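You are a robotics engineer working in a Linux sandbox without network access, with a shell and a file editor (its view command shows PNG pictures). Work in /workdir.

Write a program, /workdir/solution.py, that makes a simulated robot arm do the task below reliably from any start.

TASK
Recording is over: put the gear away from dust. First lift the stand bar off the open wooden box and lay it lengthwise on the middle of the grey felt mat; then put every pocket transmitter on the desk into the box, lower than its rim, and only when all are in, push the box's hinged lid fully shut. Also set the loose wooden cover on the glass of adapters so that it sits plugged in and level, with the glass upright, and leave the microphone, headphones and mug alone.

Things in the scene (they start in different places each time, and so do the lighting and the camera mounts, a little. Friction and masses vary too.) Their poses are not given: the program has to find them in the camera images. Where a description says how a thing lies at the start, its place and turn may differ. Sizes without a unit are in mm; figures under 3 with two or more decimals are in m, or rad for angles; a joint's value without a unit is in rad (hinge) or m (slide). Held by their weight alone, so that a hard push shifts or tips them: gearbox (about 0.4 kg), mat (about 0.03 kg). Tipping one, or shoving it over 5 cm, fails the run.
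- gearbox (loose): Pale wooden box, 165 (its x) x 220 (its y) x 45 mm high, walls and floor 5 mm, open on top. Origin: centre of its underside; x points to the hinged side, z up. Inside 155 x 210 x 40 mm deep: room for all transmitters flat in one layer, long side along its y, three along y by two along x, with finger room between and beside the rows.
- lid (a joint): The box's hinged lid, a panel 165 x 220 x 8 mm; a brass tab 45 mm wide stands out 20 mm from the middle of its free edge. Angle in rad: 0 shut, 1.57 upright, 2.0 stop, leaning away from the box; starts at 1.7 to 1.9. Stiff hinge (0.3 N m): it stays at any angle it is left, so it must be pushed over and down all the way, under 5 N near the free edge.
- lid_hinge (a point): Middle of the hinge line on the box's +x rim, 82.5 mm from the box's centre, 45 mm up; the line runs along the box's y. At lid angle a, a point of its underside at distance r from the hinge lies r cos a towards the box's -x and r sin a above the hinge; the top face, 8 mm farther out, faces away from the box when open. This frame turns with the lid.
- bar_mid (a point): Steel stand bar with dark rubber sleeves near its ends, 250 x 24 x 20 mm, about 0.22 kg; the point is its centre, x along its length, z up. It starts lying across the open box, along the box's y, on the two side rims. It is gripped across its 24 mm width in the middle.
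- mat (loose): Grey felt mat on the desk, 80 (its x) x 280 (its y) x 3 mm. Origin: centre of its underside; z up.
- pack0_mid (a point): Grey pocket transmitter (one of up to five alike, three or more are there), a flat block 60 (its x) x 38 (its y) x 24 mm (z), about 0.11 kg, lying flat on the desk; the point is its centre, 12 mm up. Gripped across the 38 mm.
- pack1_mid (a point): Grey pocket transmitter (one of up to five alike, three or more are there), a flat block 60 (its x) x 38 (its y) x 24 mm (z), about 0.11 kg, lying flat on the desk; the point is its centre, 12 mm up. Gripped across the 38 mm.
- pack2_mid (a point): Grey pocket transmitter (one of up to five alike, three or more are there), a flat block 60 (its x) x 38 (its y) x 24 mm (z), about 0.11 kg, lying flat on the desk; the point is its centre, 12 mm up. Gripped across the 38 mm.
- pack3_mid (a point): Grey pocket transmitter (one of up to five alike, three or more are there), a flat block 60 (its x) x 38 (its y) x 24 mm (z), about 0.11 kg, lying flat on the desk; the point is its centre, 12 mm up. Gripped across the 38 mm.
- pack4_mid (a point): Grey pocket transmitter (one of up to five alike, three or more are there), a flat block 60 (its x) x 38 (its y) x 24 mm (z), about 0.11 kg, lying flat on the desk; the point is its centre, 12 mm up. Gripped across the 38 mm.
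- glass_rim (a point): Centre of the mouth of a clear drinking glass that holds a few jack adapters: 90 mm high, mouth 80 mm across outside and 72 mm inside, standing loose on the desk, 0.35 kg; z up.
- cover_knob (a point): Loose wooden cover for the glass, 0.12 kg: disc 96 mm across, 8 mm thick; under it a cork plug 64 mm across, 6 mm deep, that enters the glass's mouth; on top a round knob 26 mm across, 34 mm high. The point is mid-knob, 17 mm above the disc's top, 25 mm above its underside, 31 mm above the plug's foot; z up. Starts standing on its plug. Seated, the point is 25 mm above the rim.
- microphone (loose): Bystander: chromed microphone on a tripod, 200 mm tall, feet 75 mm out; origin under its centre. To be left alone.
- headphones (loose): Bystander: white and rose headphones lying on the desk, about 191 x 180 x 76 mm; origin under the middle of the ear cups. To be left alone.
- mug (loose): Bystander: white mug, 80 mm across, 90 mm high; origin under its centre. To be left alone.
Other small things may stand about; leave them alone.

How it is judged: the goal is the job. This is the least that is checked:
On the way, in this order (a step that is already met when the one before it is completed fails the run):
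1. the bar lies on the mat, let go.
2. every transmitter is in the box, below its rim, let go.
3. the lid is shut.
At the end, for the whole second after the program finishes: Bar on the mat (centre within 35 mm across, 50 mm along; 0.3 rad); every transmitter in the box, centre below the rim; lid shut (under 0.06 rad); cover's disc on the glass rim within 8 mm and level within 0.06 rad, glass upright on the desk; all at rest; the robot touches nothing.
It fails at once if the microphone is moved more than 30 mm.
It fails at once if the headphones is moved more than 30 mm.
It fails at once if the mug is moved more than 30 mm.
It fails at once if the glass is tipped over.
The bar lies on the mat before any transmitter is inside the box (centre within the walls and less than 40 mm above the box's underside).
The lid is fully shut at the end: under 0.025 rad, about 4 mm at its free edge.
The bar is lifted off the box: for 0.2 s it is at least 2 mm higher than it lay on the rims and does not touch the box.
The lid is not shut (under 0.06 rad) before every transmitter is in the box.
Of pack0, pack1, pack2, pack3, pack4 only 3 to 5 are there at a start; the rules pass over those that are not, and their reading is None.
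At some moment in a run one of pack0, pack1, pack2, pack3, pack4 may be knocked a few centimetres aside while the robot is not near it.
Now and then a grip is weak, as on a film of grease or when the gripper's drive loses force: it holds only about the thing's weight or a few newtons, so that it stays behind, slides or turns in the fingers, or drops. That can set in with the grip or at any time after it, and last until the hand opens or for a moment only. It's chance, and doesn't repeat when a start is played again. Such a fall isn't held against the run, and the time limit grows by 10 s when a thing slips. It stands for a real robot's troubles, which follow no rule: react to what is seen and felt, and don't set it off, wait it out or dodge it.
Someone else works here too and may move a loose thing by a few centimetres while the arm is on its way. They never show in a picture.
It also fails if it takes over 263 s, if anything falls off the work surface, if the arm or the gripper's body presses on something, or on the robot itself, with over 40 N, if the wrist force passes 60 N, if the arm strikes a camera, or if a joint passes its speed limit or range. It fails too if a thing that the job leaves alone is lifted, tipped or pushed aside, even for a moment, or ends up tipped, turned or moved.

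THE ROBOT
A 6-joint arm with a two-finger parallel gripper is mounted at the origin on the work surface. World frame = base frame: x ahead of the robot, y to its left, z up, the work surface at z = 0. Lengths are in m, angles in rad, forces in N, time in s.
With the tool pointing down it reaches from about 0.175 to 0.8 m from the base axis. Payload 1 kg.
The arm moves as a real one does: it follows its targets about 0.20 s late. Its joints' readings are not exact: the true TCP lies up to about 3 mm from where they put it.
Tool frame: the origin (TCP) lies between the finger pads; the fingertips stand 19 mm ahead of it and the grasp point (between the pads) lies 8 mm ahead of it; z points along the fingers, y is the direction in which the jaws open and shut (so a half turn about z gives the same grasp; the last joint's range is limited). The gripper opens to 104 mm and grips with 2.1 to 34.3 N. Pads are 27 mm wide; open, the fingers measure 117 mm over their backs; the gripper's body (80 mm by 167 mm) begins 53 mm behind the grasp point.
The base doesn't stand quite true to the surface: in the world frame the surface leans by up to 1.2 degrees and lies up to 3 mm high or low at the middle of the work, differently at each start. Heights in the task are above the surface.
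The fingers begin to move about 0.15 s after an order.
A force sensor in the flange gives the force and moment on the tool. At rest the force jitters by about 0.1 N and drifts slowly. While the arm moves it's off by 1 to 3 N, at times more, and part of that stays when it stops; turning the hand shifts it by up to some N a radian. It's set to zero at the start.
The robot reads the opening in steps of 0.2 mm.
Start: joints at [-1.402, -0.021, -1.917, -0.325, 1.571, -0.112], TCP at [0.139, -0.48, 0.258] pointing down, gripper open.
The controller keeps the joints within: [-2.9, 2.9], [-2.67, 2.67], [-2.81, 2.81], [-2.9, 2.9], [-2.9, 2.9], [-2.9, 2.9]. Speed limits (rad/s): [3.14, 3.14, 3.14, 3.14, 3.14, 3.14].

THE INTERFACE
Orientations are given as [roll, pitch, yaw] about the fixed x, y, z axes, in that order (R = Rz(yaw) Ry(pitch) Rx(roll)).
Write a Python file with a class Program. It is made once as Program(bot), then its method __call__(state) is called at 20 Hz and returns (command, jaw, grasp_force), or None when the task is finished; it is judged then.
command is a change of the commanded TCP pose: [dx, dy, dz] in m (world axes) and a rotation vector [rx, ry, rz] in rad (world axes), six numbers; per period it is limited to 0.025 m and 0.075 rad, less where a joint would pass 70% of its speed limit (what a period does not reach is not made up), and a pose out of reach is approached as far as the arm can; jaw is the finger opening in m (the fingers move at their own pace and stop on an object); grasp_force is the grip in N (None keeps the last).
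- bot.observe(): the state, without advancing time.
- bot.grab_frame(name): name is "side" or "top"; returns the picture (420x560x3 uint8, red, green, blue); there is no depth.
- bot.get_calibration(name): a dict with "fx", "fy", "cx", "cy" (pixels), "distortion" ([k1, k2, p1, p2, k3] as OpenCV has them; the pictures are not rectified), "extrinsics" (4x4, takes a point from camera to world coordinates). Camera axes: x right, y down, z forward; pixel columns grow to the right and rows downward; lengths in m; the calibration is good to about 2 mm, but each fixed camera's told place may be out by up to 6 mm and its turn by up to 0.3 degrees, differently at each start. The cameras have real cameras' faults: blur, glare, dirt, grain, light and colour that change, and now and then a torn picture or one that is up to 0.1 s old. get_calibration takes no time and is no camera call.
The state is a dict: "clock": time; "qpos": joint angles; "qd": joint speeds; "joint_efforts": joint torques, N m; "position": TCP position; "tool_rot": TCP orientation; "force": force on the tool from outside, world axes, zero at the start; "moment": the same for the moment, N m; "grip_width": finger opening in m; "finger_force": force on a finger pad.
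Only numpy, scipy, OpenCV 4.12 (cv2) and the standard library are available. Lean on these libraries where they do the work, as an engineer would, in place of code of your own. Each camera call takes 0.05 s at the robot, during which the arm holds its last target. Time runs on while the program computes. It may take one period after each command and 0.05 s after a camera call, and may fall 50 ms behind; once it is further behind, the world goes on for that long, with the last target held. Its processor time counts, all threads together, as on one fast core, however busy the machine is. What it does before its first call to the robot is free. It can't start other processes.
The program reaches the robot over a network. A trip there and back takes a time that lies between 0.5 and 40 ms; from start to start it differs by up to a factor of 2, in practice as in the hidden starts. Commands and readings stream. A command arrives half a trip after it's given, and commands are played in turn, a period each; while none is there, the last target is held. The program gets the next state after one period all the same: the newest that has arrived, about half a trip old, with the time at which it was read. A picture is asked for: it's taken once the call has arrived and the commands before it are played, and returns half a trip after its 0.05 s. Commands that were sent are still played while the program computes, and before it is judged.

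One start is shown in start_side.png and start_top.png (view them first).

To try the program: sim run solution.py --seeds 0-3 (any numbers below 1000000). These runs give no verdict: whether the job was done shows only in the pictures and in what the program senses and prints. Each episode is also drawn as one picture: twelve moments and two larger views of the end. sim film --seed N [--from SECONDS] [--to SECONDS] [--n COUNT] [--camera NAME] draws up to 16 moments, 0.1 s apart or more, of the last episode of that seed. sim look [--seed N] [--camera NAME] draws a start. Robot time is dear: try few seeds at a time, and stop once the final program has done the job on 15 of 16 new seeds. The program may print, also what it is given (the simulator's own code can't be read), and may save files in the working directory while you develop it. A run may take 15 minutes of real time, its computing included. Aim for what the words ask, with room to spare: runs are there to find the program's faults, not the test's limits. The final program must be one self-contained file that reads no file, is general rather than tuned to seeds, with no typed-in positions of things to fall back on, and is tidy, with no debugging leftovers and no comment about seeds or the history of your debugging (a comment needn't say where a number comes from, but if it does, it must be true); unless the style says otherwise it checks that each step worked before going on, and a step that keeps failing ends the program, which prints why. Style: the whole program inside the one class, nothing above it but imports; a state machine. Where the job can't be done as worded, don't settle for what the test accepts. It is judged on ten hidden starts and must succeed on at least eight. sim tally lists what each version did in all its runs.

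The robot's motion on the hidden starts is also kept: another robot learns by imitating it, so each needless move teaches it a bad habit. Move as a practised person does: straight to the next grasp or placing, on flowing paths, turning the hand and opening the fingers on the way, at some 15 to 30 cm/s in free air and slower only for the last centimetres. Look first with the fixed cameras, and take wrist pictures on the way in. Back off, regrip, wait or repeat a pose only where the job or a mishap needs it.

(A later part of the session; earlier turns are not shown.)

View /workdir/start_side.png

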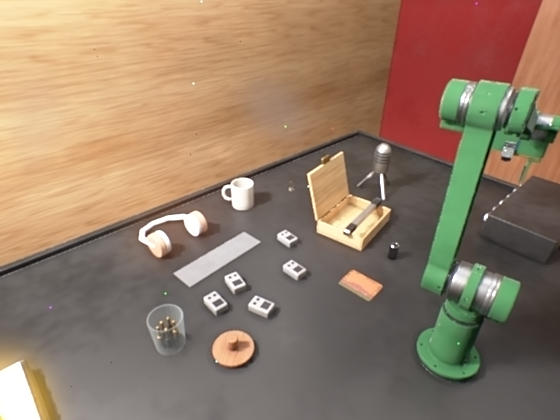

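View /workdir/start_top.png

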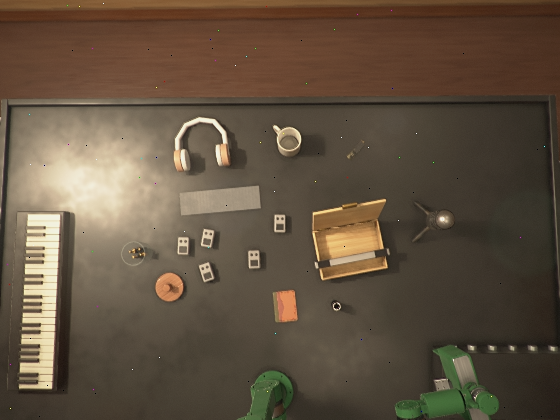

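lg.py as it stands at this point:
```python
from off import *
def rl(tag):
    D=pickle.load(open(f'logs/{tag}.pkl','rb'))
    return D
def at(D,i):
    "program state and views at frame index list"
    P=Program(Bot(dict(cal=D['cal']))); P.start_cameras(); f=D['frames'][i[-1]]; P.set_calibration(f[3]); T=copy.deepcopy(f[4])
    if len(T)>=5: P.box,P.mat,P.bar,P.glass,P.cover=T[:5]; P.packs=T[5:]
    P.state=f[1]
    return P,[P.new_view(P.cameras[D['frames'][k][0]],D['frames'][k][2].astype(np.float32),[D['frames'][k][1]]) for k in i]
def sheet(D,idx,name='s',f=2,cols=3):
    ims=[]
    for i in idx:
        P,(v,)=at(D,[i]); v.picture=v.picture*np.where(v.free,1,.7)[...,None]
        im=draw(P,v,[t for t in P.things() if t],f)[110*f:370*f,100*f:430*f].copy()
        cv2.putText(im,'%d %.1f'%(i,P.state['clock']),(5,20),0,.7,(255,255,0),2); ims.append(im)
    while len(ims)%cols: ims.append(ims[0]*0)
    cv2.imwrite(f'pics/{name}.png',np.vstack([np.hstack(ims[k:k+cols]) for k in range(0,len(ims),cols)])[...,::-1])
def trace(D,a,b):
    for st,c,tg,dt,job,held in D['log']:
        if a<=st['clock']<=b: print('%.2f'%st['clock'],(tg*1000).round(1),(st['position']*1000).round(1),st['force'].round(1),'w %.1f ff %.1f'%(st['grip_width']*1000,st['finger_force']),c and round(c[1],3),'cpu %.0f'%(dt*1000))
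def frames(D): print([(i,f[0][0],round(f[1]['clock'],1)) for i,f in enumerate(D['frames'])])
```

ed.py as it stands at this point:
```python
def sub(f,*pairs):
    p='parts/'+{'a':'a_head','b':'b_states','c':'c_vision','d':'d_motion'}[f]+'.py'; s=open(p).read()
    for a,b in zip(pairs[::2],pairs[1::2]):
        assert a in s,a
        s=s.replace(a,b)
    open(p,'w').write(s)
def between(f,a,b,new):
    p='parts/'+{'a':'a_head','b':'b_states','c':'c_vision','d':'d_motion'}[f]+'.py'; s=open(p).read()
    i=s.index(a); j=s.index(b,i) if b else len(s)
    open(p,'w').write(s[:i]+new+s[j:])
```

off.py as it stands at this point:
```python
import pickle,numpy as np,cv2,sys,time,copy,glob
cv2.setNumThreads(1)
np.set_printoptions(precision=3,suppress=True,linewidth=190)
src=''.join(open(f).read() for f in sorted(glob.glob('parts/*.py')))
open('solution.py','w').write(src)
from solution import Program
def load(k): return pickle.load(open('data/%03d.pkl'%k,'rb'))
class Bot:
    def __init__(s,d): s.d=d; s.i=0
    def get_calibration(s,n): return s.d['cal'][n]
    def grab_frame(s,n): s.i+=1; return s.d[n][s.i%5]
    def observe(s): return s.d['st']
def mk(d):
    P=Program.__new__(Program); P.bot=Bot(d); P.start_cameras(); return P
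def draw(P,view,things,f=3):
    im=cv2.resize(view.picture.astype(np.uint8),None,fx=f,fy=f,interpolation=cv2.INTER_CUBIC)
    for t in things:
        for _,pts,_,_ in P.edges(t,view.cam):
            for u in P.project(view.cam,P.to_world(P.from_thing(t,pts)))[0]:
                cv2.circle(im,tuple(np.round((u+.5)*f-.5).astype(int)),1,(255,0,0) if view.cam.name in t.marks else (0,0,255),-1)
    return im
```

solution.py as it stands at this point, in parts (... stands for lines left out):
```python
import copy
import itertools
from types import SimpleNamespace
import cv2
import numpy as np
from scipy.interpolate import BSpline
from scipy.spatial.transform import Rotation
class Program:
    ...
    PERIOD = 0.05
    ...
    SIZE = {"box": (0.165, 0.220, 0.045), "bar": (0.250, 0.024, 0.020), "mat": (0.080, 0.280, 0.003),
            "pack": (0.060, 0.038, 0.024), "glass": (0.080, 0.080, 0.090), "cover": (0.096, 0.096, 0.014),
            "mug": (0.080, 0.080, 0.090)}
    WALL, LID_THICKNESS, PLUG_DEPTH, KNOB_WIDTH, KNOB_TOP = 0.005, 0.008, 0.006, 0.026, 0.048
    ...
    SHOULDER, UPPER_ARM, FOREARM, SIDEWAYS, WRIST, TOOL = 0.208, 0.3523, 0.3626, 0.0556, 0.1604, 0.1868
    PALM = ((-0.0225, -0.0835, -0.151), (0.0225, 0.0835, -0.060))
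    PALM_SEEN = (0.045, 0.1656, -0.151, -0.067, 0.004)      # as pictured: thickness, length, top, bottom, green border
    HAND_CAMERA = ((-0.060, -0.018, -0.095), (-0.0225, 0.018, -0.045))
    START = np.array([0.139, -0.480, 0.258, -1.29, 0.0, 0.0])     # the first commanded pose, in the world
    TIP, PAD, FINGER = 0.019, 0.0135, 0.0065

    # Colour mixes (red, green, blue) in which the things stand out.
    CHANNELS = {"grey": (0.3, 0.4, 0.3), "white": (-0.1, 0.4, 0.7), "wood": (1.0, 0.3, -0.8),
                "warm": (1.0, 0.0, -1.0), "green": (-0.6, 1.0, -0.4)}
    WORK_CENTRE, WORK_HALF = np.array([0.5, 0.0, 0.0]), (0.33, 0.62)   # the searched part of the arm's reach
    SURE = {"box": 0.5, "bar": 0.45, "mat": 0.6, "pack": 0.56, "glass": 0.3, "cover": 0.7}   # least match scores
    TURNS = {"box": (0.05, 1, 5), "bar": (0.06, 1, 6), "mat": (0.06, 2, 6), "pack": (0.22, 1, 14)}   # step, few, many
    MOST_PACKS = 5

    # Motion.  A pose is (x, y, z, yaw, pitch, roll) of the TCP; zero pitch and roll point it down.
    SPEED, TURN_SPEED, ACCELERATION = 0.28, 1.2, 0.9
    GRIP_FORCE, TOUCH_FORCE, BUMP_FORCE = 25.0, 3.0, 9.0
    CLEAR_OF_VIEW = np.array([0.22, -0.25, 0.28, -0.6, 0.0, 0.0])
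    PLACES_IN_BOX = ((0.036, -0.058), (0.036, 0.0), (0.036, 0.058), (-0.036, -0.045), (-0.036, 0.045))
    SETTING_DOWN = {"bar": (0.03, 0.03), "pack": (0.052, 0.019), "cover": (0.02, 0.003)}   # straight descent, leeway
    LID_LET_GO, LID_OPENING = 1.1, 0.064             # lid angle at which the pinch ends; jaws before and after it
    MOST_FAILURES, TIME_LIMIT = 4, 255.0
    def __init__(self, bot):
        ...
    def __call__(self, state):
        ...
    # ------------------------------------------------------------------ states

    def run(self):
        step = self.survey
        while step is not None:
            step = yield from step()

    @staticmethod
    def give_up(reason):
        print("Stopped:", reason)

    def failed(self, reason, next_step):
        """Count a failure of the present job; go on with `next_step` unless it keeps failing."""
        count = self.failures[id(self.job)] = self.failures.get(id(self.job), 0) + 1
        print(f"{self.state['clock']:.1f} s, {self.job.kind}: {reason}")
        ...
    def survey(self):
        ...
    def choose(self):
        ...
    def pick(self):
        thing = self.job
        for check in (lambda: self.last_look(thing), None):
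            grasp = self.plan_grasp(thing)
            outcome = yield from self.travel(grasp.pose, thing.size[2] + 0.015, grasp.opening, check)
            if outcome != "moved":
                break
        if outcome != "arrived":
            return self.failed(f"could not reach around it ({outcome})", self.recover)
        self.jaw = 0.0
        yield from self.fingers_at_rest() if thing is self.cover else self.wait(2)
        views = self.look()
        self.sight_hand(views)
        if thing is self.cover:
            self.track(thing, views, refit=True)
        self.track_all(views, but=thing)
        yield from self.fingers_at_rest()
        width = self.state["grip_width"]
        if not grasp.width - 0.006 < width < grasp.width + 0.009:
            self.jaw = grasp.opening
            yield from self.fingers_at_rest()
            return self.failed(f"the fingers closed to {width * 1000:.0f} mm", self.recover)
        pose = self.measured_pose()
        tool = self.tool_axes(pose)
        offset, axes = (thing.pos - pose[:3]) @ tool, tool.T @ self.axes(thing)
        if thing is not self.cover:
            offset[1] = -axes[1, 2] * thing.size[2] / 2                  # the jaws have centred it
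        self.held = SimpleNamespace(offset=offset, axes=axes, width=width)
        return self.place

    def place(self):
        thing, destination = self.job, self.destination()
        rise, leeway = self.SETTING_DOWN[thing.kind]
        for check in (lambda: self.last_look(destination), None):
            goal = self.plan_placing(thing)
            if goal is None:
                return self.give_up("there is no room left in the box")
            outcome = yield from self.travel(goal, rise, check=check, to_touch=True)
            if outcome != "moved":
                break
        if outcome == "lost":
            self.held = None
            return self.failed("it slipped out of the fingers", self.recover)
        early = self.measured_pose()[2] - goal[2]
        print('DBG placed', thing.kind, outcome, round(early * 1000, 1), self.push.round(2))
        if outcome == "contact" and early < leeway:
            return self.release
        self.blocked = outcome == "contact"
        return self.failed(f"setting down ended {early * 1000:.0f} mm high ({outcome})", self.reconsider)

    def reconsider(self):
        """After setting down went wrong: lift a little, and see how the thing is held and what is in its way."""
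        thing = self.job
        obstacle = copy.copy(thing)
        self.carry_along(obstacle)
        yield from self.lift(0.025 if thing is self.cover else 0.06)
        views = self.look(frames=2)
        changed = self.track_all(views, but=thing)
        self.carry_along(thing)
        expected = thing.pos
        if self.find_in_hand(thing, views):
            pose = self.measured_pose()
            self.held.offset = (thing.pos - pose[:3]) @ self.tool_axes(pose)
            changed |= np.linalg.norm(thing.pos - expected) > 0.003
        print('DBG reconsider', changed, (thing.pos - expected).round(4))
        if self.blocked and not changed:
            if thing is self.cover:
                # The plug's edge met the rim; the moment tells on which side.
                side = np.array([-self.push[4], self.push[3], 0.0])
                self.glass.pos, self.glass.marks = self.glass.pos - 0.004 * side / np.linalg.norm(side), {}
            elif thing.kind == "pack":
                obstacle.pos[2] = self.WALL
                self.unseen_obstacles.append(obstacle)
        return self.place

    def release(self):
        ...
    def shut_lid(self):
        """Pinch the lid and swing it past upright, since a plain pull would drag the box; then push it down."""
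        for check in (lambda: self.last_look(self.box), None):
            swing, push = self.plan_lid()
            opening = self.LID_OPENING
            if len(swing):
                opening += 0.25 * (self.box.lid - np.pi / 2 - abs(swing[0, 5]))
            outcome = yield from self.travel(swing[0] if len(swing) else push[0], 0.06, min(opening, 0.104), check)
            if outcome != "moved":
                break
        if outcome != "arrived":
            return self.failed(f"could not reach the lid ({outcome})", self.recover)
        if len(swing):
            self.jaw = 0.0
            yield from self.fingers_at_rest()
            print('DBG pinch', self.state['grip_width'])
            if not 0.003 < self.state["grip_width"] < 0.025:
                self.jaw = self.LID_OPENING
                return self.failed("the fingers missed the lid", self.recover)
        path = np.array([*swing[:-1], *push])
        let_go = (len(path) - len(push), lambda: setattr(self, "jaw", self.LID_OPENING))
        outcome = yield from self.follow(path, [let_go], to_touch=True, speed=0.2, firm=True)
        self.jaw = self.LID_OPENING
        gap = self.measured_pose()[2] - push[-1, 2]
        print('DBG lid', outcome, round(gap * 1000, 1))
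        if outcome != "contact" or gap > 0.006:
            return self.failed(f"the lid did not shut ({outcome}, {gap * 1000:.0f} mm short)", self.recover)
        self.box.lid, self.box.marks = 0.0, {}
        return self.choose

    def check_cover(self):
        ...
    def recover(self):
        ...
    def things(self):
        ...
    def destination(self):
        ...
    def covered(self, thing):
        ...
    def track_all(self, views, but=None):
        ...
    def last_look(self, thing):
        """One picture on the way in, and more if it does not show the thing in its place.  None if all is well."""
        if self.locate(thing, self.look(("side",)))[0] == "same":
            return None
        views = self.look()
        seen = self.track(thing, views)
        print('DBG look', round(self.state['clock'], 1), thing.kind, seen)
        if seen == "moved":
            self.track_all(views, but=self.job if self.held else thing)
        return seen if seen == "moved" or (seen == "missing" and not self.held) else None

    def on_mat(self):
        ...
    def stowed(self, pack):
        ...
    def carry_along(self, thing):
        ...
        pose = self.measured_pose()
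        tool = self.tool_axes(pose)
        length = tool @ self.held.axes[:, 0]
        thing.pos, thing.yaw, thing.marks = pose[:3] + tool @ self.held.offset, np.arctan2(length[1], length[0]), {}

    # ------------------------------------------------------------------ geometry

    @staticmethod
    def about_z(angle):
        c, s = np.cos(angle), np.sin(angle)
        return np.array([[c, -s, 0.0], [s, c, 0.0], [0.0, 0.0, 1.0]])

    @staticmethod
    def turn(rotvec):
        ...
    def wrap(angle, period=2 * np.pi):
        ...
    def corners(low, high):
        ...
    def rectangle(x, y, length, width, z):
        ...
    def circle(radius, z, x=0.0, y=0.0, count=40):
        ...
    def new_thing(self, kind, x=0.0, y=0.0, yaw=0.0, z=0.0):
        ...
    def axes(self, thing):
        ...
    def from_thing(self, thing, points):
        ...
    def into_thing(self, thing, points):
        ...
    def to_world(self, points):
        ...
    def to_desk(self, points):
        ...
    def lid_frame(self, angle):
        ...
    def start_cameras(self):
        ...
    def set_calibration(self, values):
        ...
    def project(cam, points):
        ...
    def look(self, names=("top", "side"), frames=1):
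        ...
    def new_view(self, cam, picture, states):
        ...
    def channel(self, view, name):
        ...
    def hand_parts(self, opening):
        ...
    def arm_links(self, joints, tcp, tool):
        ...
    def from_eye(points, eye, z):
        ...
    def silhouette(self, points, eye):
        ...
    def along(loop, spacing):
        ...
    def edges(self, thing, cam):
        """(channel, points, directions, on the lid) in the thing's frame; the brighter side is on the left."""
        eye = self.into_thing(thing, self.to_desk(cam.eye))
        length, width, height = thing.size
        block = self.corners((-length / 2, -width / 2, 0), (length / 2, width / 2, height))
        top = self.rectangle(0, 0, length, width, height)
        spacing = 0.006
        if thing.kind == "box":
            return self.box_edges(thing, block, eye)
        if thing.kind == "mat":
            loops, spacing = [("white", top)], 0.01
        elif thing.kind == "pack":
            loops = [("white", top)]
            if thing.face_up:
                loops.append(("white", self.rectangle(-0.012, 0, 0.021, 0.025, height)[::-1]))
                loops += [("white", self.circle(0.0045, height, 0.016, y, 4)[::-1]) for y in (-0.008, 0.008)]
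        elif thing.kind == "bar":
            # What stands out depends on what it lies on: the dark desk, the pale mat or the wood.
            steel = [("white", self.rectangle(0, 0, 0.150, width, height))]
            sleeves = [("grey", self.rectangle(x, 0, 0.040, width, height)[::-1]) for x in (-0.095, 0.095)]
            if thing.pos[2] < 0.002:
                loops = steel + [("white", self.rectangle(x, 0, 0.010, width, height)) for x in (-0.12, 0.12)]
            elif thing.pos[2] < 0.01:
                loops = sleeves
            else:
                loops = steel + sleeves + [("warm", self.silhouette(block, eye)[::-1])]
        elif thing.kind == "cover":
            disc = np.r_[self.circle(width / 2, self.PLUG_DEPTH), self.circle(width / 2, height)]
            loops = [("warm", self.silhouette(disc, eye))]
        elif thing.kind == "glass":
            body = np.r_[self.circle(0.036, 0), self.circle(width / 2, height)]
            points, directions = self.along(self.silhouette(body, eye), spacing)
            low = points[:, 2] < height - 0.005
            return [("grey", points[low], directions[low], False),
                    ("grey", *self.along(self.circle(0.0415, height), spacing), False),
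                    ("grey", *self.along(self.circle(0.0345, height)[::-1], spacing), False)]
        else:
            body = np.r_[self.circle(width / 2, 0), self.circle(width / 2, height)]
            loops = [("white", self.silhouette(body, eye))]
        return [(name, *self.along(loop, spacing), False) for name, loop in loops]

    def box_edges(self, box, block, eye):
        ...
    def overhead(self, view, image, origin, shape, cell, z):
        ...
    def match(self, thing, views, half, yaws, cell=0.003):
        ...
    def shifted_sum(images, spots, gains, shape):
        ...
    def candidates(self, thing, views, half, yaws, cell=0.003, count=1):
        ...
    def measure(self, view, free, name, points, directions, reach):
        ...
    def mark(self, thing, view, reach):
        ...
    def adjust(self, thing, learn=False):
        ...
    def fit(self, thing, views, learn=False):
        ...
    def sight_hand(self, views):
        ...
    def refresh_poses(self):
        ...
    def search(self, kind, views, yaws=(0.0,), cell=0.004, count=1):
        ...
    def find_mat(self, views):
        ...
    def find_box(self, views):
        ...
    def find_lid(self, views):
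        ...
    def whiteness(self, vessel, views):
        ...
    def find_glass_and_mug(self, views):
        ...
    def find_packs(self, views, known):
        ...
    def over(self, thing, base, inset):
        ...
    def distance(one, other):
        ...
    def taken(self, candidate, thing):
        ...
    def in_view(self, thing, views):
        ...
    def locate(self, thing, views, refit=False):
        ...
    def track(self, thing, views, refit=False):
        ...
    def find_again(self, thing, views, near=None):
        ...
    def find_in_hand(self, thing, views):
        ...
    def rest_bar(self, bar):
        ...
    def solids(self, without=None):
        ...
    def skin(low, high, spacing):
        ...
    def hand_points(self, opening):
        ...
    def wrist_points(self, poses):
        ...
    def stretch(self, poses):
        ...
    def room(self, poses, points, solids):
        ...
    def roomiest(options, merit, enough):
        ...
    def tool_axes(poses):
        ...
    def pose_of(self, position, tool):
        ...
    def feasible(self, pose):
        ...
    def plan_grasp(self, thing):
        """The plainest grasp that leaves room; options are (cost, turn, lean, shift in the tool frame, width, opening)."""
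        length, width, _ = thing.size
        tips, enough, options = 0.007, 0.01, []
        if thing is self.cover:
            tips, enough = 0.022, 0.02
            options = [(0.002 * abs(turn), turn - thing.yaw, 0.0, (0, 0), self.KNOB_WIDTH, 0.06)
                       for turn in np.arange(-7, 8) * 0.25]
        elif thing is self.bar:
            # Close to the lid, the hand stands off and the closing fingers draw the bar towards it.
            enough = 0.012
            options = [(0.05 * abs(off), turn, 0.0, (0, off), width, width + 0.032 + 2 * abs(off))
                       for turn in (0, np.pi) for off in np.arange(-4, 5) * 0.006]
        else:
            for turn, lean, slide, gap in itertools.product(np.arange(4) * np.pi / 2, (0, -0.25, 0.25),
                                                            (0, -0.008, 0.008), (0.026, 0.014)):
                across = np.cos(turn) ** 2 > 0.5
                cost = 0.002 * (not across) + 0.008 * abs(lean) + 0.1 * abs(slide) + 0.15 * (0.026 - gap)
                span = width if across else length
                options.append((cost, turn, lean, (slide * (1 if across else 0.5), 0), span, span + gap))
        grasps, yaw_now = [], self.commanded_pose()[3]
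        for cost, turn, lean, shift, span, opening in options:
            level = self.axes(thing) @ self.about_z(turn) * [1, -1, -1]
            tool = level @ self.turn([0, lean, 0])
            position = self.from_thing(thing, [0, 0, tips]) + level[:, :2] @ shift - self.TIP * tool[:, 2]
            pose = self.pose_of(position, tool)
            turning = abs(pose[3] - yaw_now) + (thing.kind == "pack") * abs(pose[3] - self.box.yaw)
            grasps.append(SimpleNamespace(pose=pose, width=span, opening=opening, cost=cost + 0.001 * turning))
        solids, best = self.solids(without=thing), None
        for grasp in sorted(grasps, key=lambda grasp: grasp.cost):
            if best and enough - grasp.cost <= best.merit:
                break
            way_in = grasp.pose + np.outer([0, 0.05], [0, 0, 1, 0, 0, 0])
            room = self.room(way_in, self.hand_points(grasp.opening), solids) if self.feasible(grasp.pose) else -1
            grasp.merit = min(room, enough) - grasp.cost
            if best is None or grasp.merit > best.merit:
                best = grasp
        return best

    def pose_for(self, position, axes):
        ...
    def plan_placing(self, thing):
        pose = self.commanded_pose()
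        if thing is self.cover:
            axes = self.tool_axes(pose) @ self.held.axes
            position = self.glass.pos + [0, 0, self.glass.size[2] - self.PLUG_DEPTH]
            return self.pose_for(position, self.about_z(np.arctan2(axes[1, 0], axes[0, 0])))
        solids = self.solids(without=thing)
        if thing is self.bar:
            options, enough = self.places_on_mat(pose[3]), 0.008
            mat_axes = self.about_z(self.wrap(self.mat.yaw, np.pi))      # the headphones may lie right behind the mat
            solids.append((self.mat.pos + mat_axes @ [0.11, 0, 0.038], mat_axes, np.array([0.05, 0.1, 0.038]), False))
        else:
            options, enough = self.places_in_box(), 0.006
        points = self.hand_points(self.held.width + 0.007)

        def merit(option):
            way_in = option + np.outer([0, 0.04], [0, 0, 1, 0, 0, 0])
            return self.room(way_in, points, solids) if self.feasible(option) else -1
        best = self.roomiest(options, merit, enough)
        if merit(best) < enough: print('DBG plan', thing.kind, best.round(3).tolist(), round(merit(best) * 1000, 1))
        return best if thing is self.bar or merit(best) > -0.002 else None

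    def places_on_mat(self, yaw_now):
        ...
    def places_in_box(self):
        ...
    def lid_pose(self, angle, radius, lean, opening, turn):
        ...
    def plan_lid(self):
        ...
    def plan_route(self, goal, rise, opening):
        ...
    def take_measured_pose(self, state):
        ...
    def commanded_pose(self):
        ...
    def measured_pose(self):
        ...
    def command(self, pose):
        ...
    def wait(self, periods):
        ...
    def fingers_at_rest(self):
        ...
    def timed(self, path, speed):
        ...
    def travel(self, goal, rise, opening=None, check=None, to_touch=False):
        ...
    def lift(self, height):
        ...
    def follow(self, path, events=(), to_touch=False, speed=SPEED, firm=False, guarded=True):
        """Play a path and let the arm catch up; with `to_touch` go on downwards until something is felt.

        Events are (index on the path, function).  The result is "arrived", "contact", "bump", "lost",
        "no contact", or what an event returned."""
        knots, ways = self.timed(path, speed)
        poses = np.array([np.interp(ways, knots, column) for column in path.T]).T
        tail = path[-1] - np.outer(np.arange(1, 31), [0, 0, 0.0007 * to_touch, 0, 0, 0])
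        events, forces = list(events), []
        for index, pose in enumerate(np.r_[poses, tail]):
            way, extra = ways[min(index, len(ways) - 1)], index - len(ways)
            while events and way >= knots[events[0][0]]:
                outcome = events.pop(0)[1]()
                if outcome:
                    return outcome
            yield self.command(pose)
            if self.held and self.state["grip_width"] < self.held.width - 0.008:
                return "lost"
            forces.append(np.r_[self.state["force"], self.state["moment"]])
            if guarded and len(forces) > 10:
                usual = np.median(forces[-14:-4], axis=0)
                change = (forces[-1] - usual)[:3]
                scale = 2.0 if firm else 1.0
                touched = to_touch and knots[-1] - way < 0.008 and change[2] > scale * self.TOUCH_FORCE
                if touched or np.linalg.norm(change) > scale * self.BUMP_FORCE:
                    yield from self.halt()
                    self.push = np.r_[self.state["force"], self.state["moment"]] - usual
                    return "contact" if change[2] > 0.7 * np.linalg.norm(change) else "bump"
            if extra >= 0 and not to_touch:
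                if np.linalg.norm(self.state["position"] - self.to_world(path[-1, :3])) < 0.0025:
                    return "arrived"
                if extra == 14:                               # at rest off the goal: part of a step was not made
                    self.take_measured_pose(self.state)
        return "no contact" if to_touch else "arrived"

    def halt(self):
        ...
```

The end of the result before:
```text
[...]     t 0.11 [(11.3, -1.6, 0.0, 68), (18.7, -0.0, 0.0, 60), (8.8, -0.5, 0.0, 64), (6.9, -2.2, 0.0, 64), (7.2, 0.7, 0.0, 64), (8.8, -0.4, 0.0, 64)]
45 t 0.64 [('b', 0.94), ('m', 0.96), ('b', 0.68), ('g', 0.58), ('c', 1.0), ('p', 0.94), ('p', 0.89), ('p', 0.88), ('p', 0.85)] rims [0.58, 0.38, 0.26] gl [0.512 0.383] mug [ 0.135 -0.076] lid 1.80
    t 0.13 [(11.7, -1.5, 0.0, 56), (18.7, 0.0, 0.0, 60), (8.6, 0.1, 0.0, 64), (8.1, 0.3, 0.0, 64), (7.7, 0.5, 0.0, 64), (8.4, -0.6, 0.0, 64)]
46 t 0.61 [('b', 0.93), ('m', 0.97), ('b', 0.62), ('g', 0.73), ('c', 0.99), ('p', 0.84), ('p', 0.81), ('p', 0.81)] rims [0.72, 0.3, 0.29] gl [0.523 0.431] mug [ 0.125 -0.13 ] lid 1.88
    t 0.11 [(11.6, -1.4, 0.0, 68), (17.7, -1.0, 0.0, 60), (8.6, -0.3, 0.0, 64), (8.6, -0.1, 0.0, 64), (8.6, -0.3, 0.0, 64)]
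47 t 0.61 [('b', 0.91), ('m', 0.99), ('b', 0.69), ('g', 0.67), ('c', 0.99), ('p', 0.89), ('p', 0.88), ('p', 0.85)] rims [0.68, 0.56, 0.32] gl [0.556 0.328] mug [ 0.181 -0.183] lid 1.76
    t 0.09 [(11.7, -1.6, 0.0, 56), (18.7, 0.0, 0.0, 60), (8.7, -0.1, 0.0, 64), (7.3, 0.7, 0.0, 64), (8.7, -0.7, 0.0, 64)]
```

```bash
cd /workdir; cat > t6.py <<'E'
from lg import *
ims=[]
for k in range(24,48):
    d=load(k); P=Program(Bot(d)); P.state=d['st']; next(P.survey()); V=P.look(frames=3)
    im=draw(P,V[0],P.things()+[P.mug],2)[220:660,180:960]; cv2.putText(im,'%d n=%d'%(k,len(P.packs)),(5,25),0,.8,(255,0,0),2); ims.append(cv2.resize(im,None,fx=.62,fy=.62,interpolation=cv2.INTER_AREA))
cv2.imwrite('pics/s.png',np.vstack([np.hstack(ims[i:i+4]) for i in range(0,24,4)])[...,::-1])
E
python3 t6.py
```

View /workdir/pics/s.png

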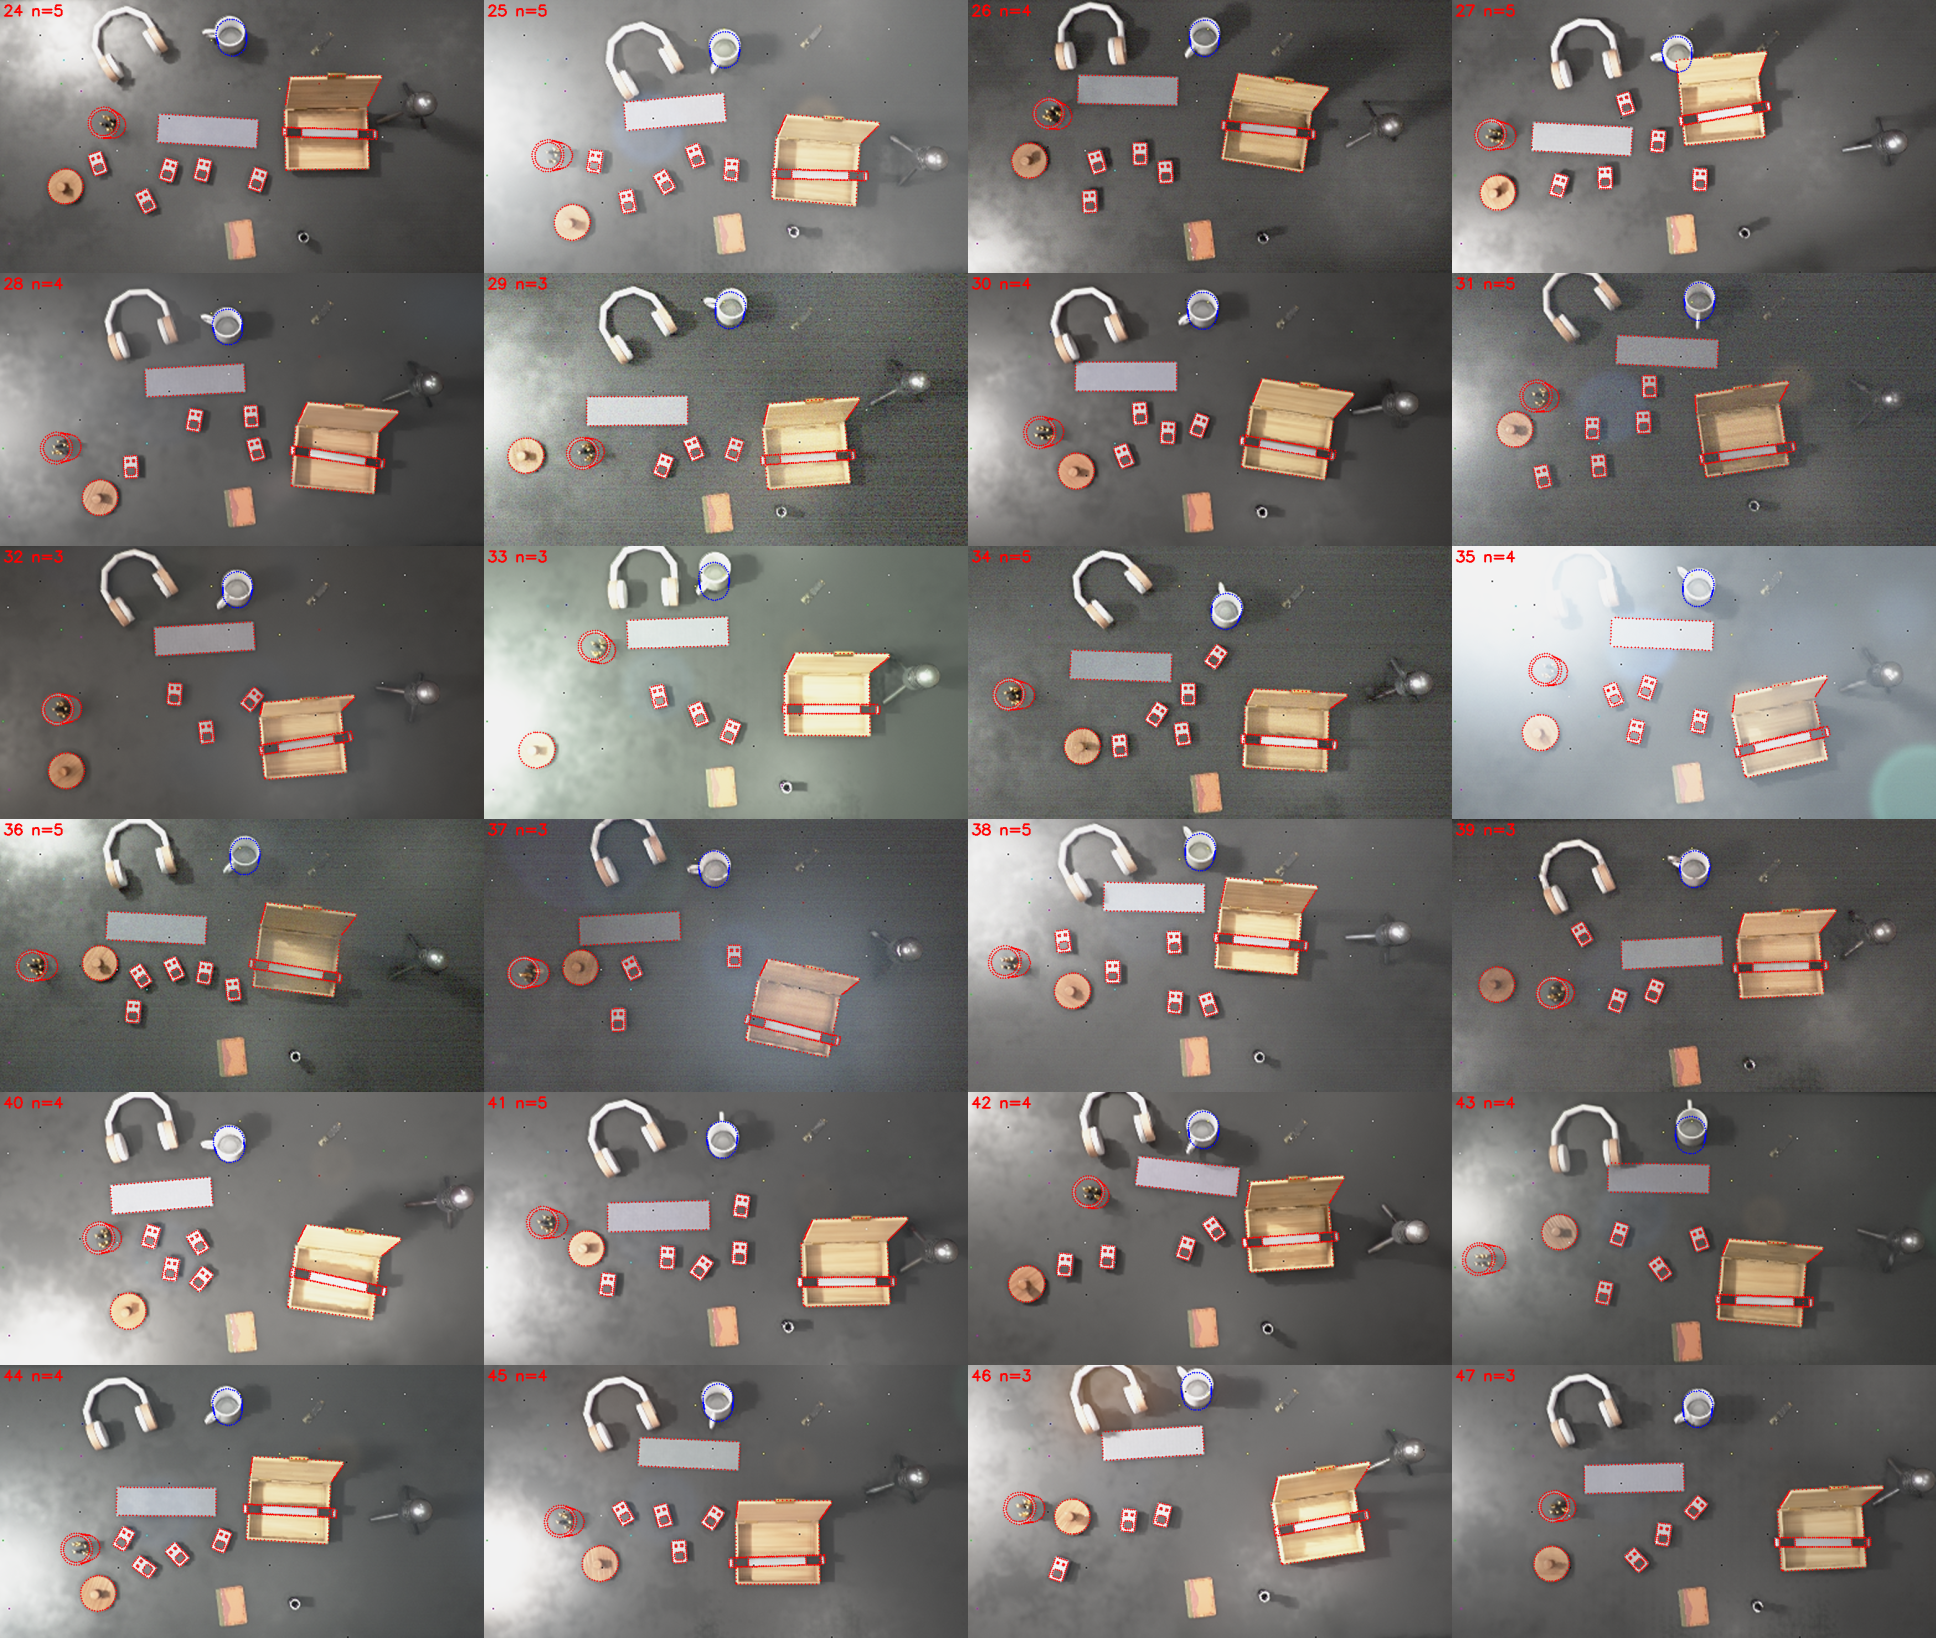

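```bash
cd /workdir; python3 - <<'E'
from ed import *
sub('c','''            disc = np.r_[self.circle(width / 2, self.PLUG_DEPTH), self.circle(width / 2, height)]
            loops = [("warm", self.silhouette(disc, eye))]''','''            loops = [("wood", self.circle(width / 2, height))]''',
'self.circle(0.036, 0)','self.circle(0.034, 0)','self.circle(0.0415, height)','self.circle(0.0415, height + 0.001)','self.circle(0.0345, height)','self.circle(0.0345, height + 0.001)',
'''            else:
                loops = steel + sleeves + [("warm"''','''            elif np.hypot(*eye[:2]) > 0.6 * eye[2]:                      # seen aslant, the steel is dark too
                loops = [("wood", self.silhouette(block, eye)[::-1])]
            else:
                loops = steel + sleeves + [("warm"''')
sub('a','(0.33, 0.62)   # the searched part of the arm\'s reach','(0.38, 0.62)   # the searched part of the desk','np.array([0.5, 0.0, 0.0])','np.array([0.53, 0.0, 0.0])')
sub('d','''            mat_axes = self.about_z(self.wrap(self.mat.yaw, np.pi))      # the headphones may lie right behind the mat
            solids.append((self.mat.pos + mat_axes @ [0.11, 0, 0.038], mat_axes, np.array([0.05, 0.1, 0.038]), False))
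''','''            solids.append(self.room_for_headphones(self.mat, 0.06))
''','''    @staticmethod
    def skin(''','''    def room_for_headphones(self, thing, gap):
        """The headphones are not looked for; the hand stays above their height behind the farthest things."""
        half = np.array([0.05, 0.1, 0.038])
        return thing.pos * [1, 1, 0] + [gap + half[0], 0, half[2]], np.eye(3), half, False

    @staticmethod
    def skin(''','''        solids, best = self.solids(without=thing), None
''','''        solids, best = self.solids(without=thing), None
        if thing.pos[0] > self.mat.pos[0] and not self.over(thing, self.box, -0.02):
            solids.append(self.room_for_headphones(thing, 0.055))
''')
sub('b','''        pose = self.measured_pose()
        tool = self.tool_axes(pose)
        offset, axes =''','''        self.take_measured_pose(self.state)
        pose = self.measured_pose()
        tool = self.tool_axes(pose)
        offset, axes =''','speed=0.2, firm','speed=0.18, firm',
'''        if self.locate(thing, self.look(("side",)))[0] == "same":''','''        if self.locate(thing, self.look(("side",)))[0] == "same":''')
E
cat > dry.py <<'E'
from lg import *
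from scipy.spatial.transform import Rotation as Ro
import io,contextlib
def ik(P,p,R):
    pose=P.pose_of(p,R); h,w,l=P.wrist_points(pose[None]); h,w,l=h[0],w[0],l[0]
    q1=np.arctan2(-l[0],l[1]); out=np.array([l[1],-l[0],0]); r=w@out; z=w[2]-.208; a,b=.3523,.3626
    e=np.arccos(np.clip((r*r+z*z-a*a-b*b)/(2*a*b),-1,1)); q2=np.arctan2(r,z)-np.arctan2(b*np.sin(e),a+b*np.cos(e))
    f=(h-w)/.1604; pit=np.arctan2(-f[2],f@out); q4=pit-(q2+e)+np.pi/2
    M=(Ro.from_euler('z',q1)*Ro.from_euler('y',pit)).as_matrix().T@R*[1,-1,-1]; x,_,zz=Ro.from_matrix(M).as_euler('XYZ')
    return np.array([q1,q2,-e,q4,x+np.pi/2,-zz])
def dry(k,plot=False):
    d=load(k); P=Program(Bot(d)); st=dict(d['st']); P.state=st; c=P(st)
    P.look=lambda *a,**k:[]; P.sight_hand=lambda v:0; P.track_all=lambda *a,**k:0; P.last_look=lambda t:None; P.find_packs=lambda *a:[]
    P.track=lambda t,v,refit=False:'moved' if refit else 'same'
    goal={}; f=P.follow
    def follow(path,events=(),to_touch=False,**kw):
        goal['z']=P.to_world(path[-1,:3])[2] if to_touch else -1; goal['lid']=kw.get('firm'); r=yield from f(path,events,to_touch,**kw); goal['z']=-1; goal['lid']=0; return r
    P.follow=follow; g=P.plan_grasp
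    def pg(t): r=g(t); goal[id(t)]=r.width; return r
    P.plan_grasp=pg
    p=P.target.copy(); hist=[p]*3; t=.5; w=.104; Q=[]; rooms=[]; tr=[]
    while c is not None and t<120:
        hist.append(P.target.copy()); p=p+(hist[-3]-p)*.35; t+=.05
        F=np.array([0,0,max(0,goal.get('z',-1)-p[2])*1e4]); lo=0
        if c[1]==0: lo=.008 if P.job is P.box else goal[id(P.job)]
        w+=np.clip(max(c[1],lo)-w,-.012,.012); q=ik(P,P.target,P.target_tool); Q.append(q)
        st=dict(clock=t,position=p,tool_rot=Ro.from_matrix(P.target_tool).as_euler('xyz'),force=F,moment=np.zeros(3),grip_width=w,finger_force=25*(c[1]==0 and w<=lo+1e-9),qpos=q); P.state=st
        if P.job is not None and not(P.job is P.box and (goal.get('lid') or P.to_desk(p)[2]>.15 and P.to_desk(p)[2]<.24 and p[0]>P.box.pos[0]+.05)):
            rooms.append((P.room(P.commanded_pose()[None],P.hand_points(w),P.solids(without=P.job)),t,P.job.kind,bool(P.held)))
        tr.append(P.commanded_pose()); c=P(st)
    Q=np.array(Q); v=np.abs(np.diff(Q,axis=0))/.05; tr=np.array(tr)
    rooms=[r for r in rooms if not(r[2]=='box' and r[0]<.001 and r[1]>t-16 and 0)]
    low={}
    for r in rooms:
        key=r[2]+'+'*r[3]
        if key not in low or r[0]<low[key][0]: low[key]=(round(float(r[0]*1000)),round(r[1],1)) if key not in low or r[0]*1000<low[key][0] else low[key]
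    return 'n%d t %.0f'%(len(P.packs),t),'qmax',np.abs(Q).max(0).round(1),'v',v.max(0).round(1),'elb %.2f zmax %.2f'%(np.abs(Q[:,2]).min(),tr[60:,2].max()),low,tr
if __name__=='__main__':
  for k in range(int(sys.argv[1]),int(sys.argv[2])):
    b=io.StringIO()
    with contextlib.redirect_stdout(b): r=dry(k)
    print(k,*r[:-1],[l for l in b.getvalue().splitlines() if not l.startswith(('DBG placed','DBG pinch','DBG lid','DBG cover','Done'))])
E
export OMP_NUM_THREADS=1 OPENBLAS_NUM_THREADS=1; python3 -c "import off"; sed -i "s/^open('solution.py','w').write(src)/if src!=open('solution.py').read(): open('solution.py','w').write(src)/" off.py
for i in 0 12 24 36; do python3 dry.py $i $((i+12)) > dry$i.txt 2>&1 & done; wait; cat dry0.txt dry12.txt dry24.txt dry36.txt
python3 - <<'E'
from lg import *
o=[]
for k in range(48):
    d=load(k); P=Program(Bot(d)); P.state=d['st']; next(P.survey()); V=P.look()
    o.append([P.candidates(P.bar,[v],.003,[P.bar.yaw])[0].score for v in V]+[c.score for c in P.search('cover',V,count=2)]+[P.glass.score,P.mug.pos[0]])
print(np.array(o).T.round(2))
E
```

```text
Traceback (most recent call last):
  File "/workdir/dry.py", line 41, in <module>
    with contextlib.redirect_stdout(b): r=dry(k)
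                                          ~~~^^^
  File "/workdir/dry.py", line 30, in dry
    tr.append(P.commanded_pose()); c=P(st)
                                     ~^^^^
  File "/workdir/solution.py", line 72, in __call__
    return next(self.machine, None)
  File "/workdir/solution.py", line 79, in run
    step = yield from step()
           ^^^^^^^^^^^^^^^^^
  File "/workdir/solution.py", line 197, in reconsider
    if self.find_in_hand(thing, views):
       ~~~~~~~~~~~~~~~~~^^^^^^^^^^^^^^
  File "/workdir/solution.py", line 899, in find_in_hand
    trial = self.candidates(trial, views, 0.012, [thing.yaw])[0]
            ~~~~~~~~~~~~~~~^^^^^^^^^^^^^^^^^^^^^^^^^^^^^^^^^^
  File "/workdir/solution.py", line 622, in candidates
    other.pos = thing.pos + cell * np.array([column - best.shape[1] // 2, row - best.shape[0] // 2, 0])
                                                      ~~~~~~~~~~^^^
IndexError: tuple index out of range
Traceback (most recent call last):
  File "/workdir/dry.py", line 41, in <module>
    with contextlib.redirect_stdout(b): r=dry(k)
                                          ~~~^^^
  File "/workdir/dry.py", line 30, in dry
    tr.append(P.commanded_pose()); c=P(st)
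                                     ~^^^^
  File "/workdir/solution.py", line 72, in __call__
    return next(self.machine, None)
  File "/workdir/solution.py", line 79, in run
    step = yield from step()
           ^^^^^^^^^^^^^^^^^
  File "/workdir/solution.py", line 197, in reconsider
    if self.find_in_hand(thing, views):
       ~~~~~~~~~~~~~~~~~^^^^^^^^^^^^^^
  File "/workdir/solution.py", line 899, in find_in_hand
    trial = self.candidates(trial, views, 0.012, [thing.yaw])[0]
            ~~~~~~~~~~~~~~~^^^^^^^^^^^^^^^^^^^^^^^^^^^^^^^^^^
  File "/workdir/solution.py", line 622, in candidates
    other.pos = thing.pos + cell * np.array([column - best.shape[1] // 2, row - best.shape[0] // 2, 0])
                                                      ~~~~~~~~~~^^^
IndexError: tuple index out of range
Traceback (most recent call last):
  File "/workdir/dry.py", line 41, in <module>
    with contextlib.redirect_stdout(b): r=dry(k)
                                          ~~~^^^
  File "/workdir/dry.py", line 30, in dry
    tr.append(P.commanded_pose()); c=P(st)
                                     ~^^^^
  File "/workdir/solution.py", line 72, in __call__
    return next(self.machine, None)
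  File "/workdir/solution.py", line 79, in run
    step = yield from step()
           ^^^^^^^^^^^^^^^^^
  File "/workdir/solution.py", line 197, in reconsider
    if self.find_in_hand(thing, views):
       ~~~~~~~~~~~~~~~~~^^^^^^^^^^^^^^
  File "/workdir/solution.py", line 899, in find_in_hand
    trial = self.candidates(trial, views, 0.012, [thing.yaw])[0]
            ~~~~~~~~~~~~~~~^^^^^^^^^^^^^^^^^^^^^^^^^^^^^^^^^^
  File "/workdir/solution.py", line 622, in candidates
    other.pos = thing.pos + cell * np.array([column - best.shape[1] // 2, row - best.shape[0] // 2, 0])
                                                      ~~~~~~~~~~^^^
IndexError: tuple index out of range
Traceback (most recent call last):
  File "/workdir/dry.py", line 41, in <module>
    with contextlib.redirect_stdout(b): r=dry(k)
                                          ~~~^^^
  File "/workdir/dry.py", line 30, in dry
    tr.append(P.commanded_pose()); c=P(st)
                                     ~^^^^
  File "/workdir/solution.py", line 72, in __call__
    return next(self.machine, None)
  File "/workdir/solution.py", line 79, in run
    step = yield from step()
           ^^^^^^^^^^^^^^^^^
  File "/workdir/solution.py", line 197, in reconsider
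    if self.find_in_hand(thing, views):
       ~~~~~~~~~~~~~~~~~^^^^^^^^^^^^^^
  File "/workdir/solution.py", line 899, in find_in_hand
    trial = self.candidates(trial, views, 0.012, [thing.yaw])[0]
            ~~~~~~~~~~~~~~~^^^^^^^^^^^^^^^^^^^^^^^^^^^^^^^^^^
  File "/workdir/solution.py", line 622, in candidates
    other.pos = thing.pos + cell * np.array([column - best.shape[1] // 2, row - best.shape[0] // 2, 0])
                                                      ~~~~~~~~~~^^^
IndexError: tuple index out of range
Stopped: could not find: box
Traceback (most recent call last):
  File "<stdin>", line 4, in <module>
StopIteration
```

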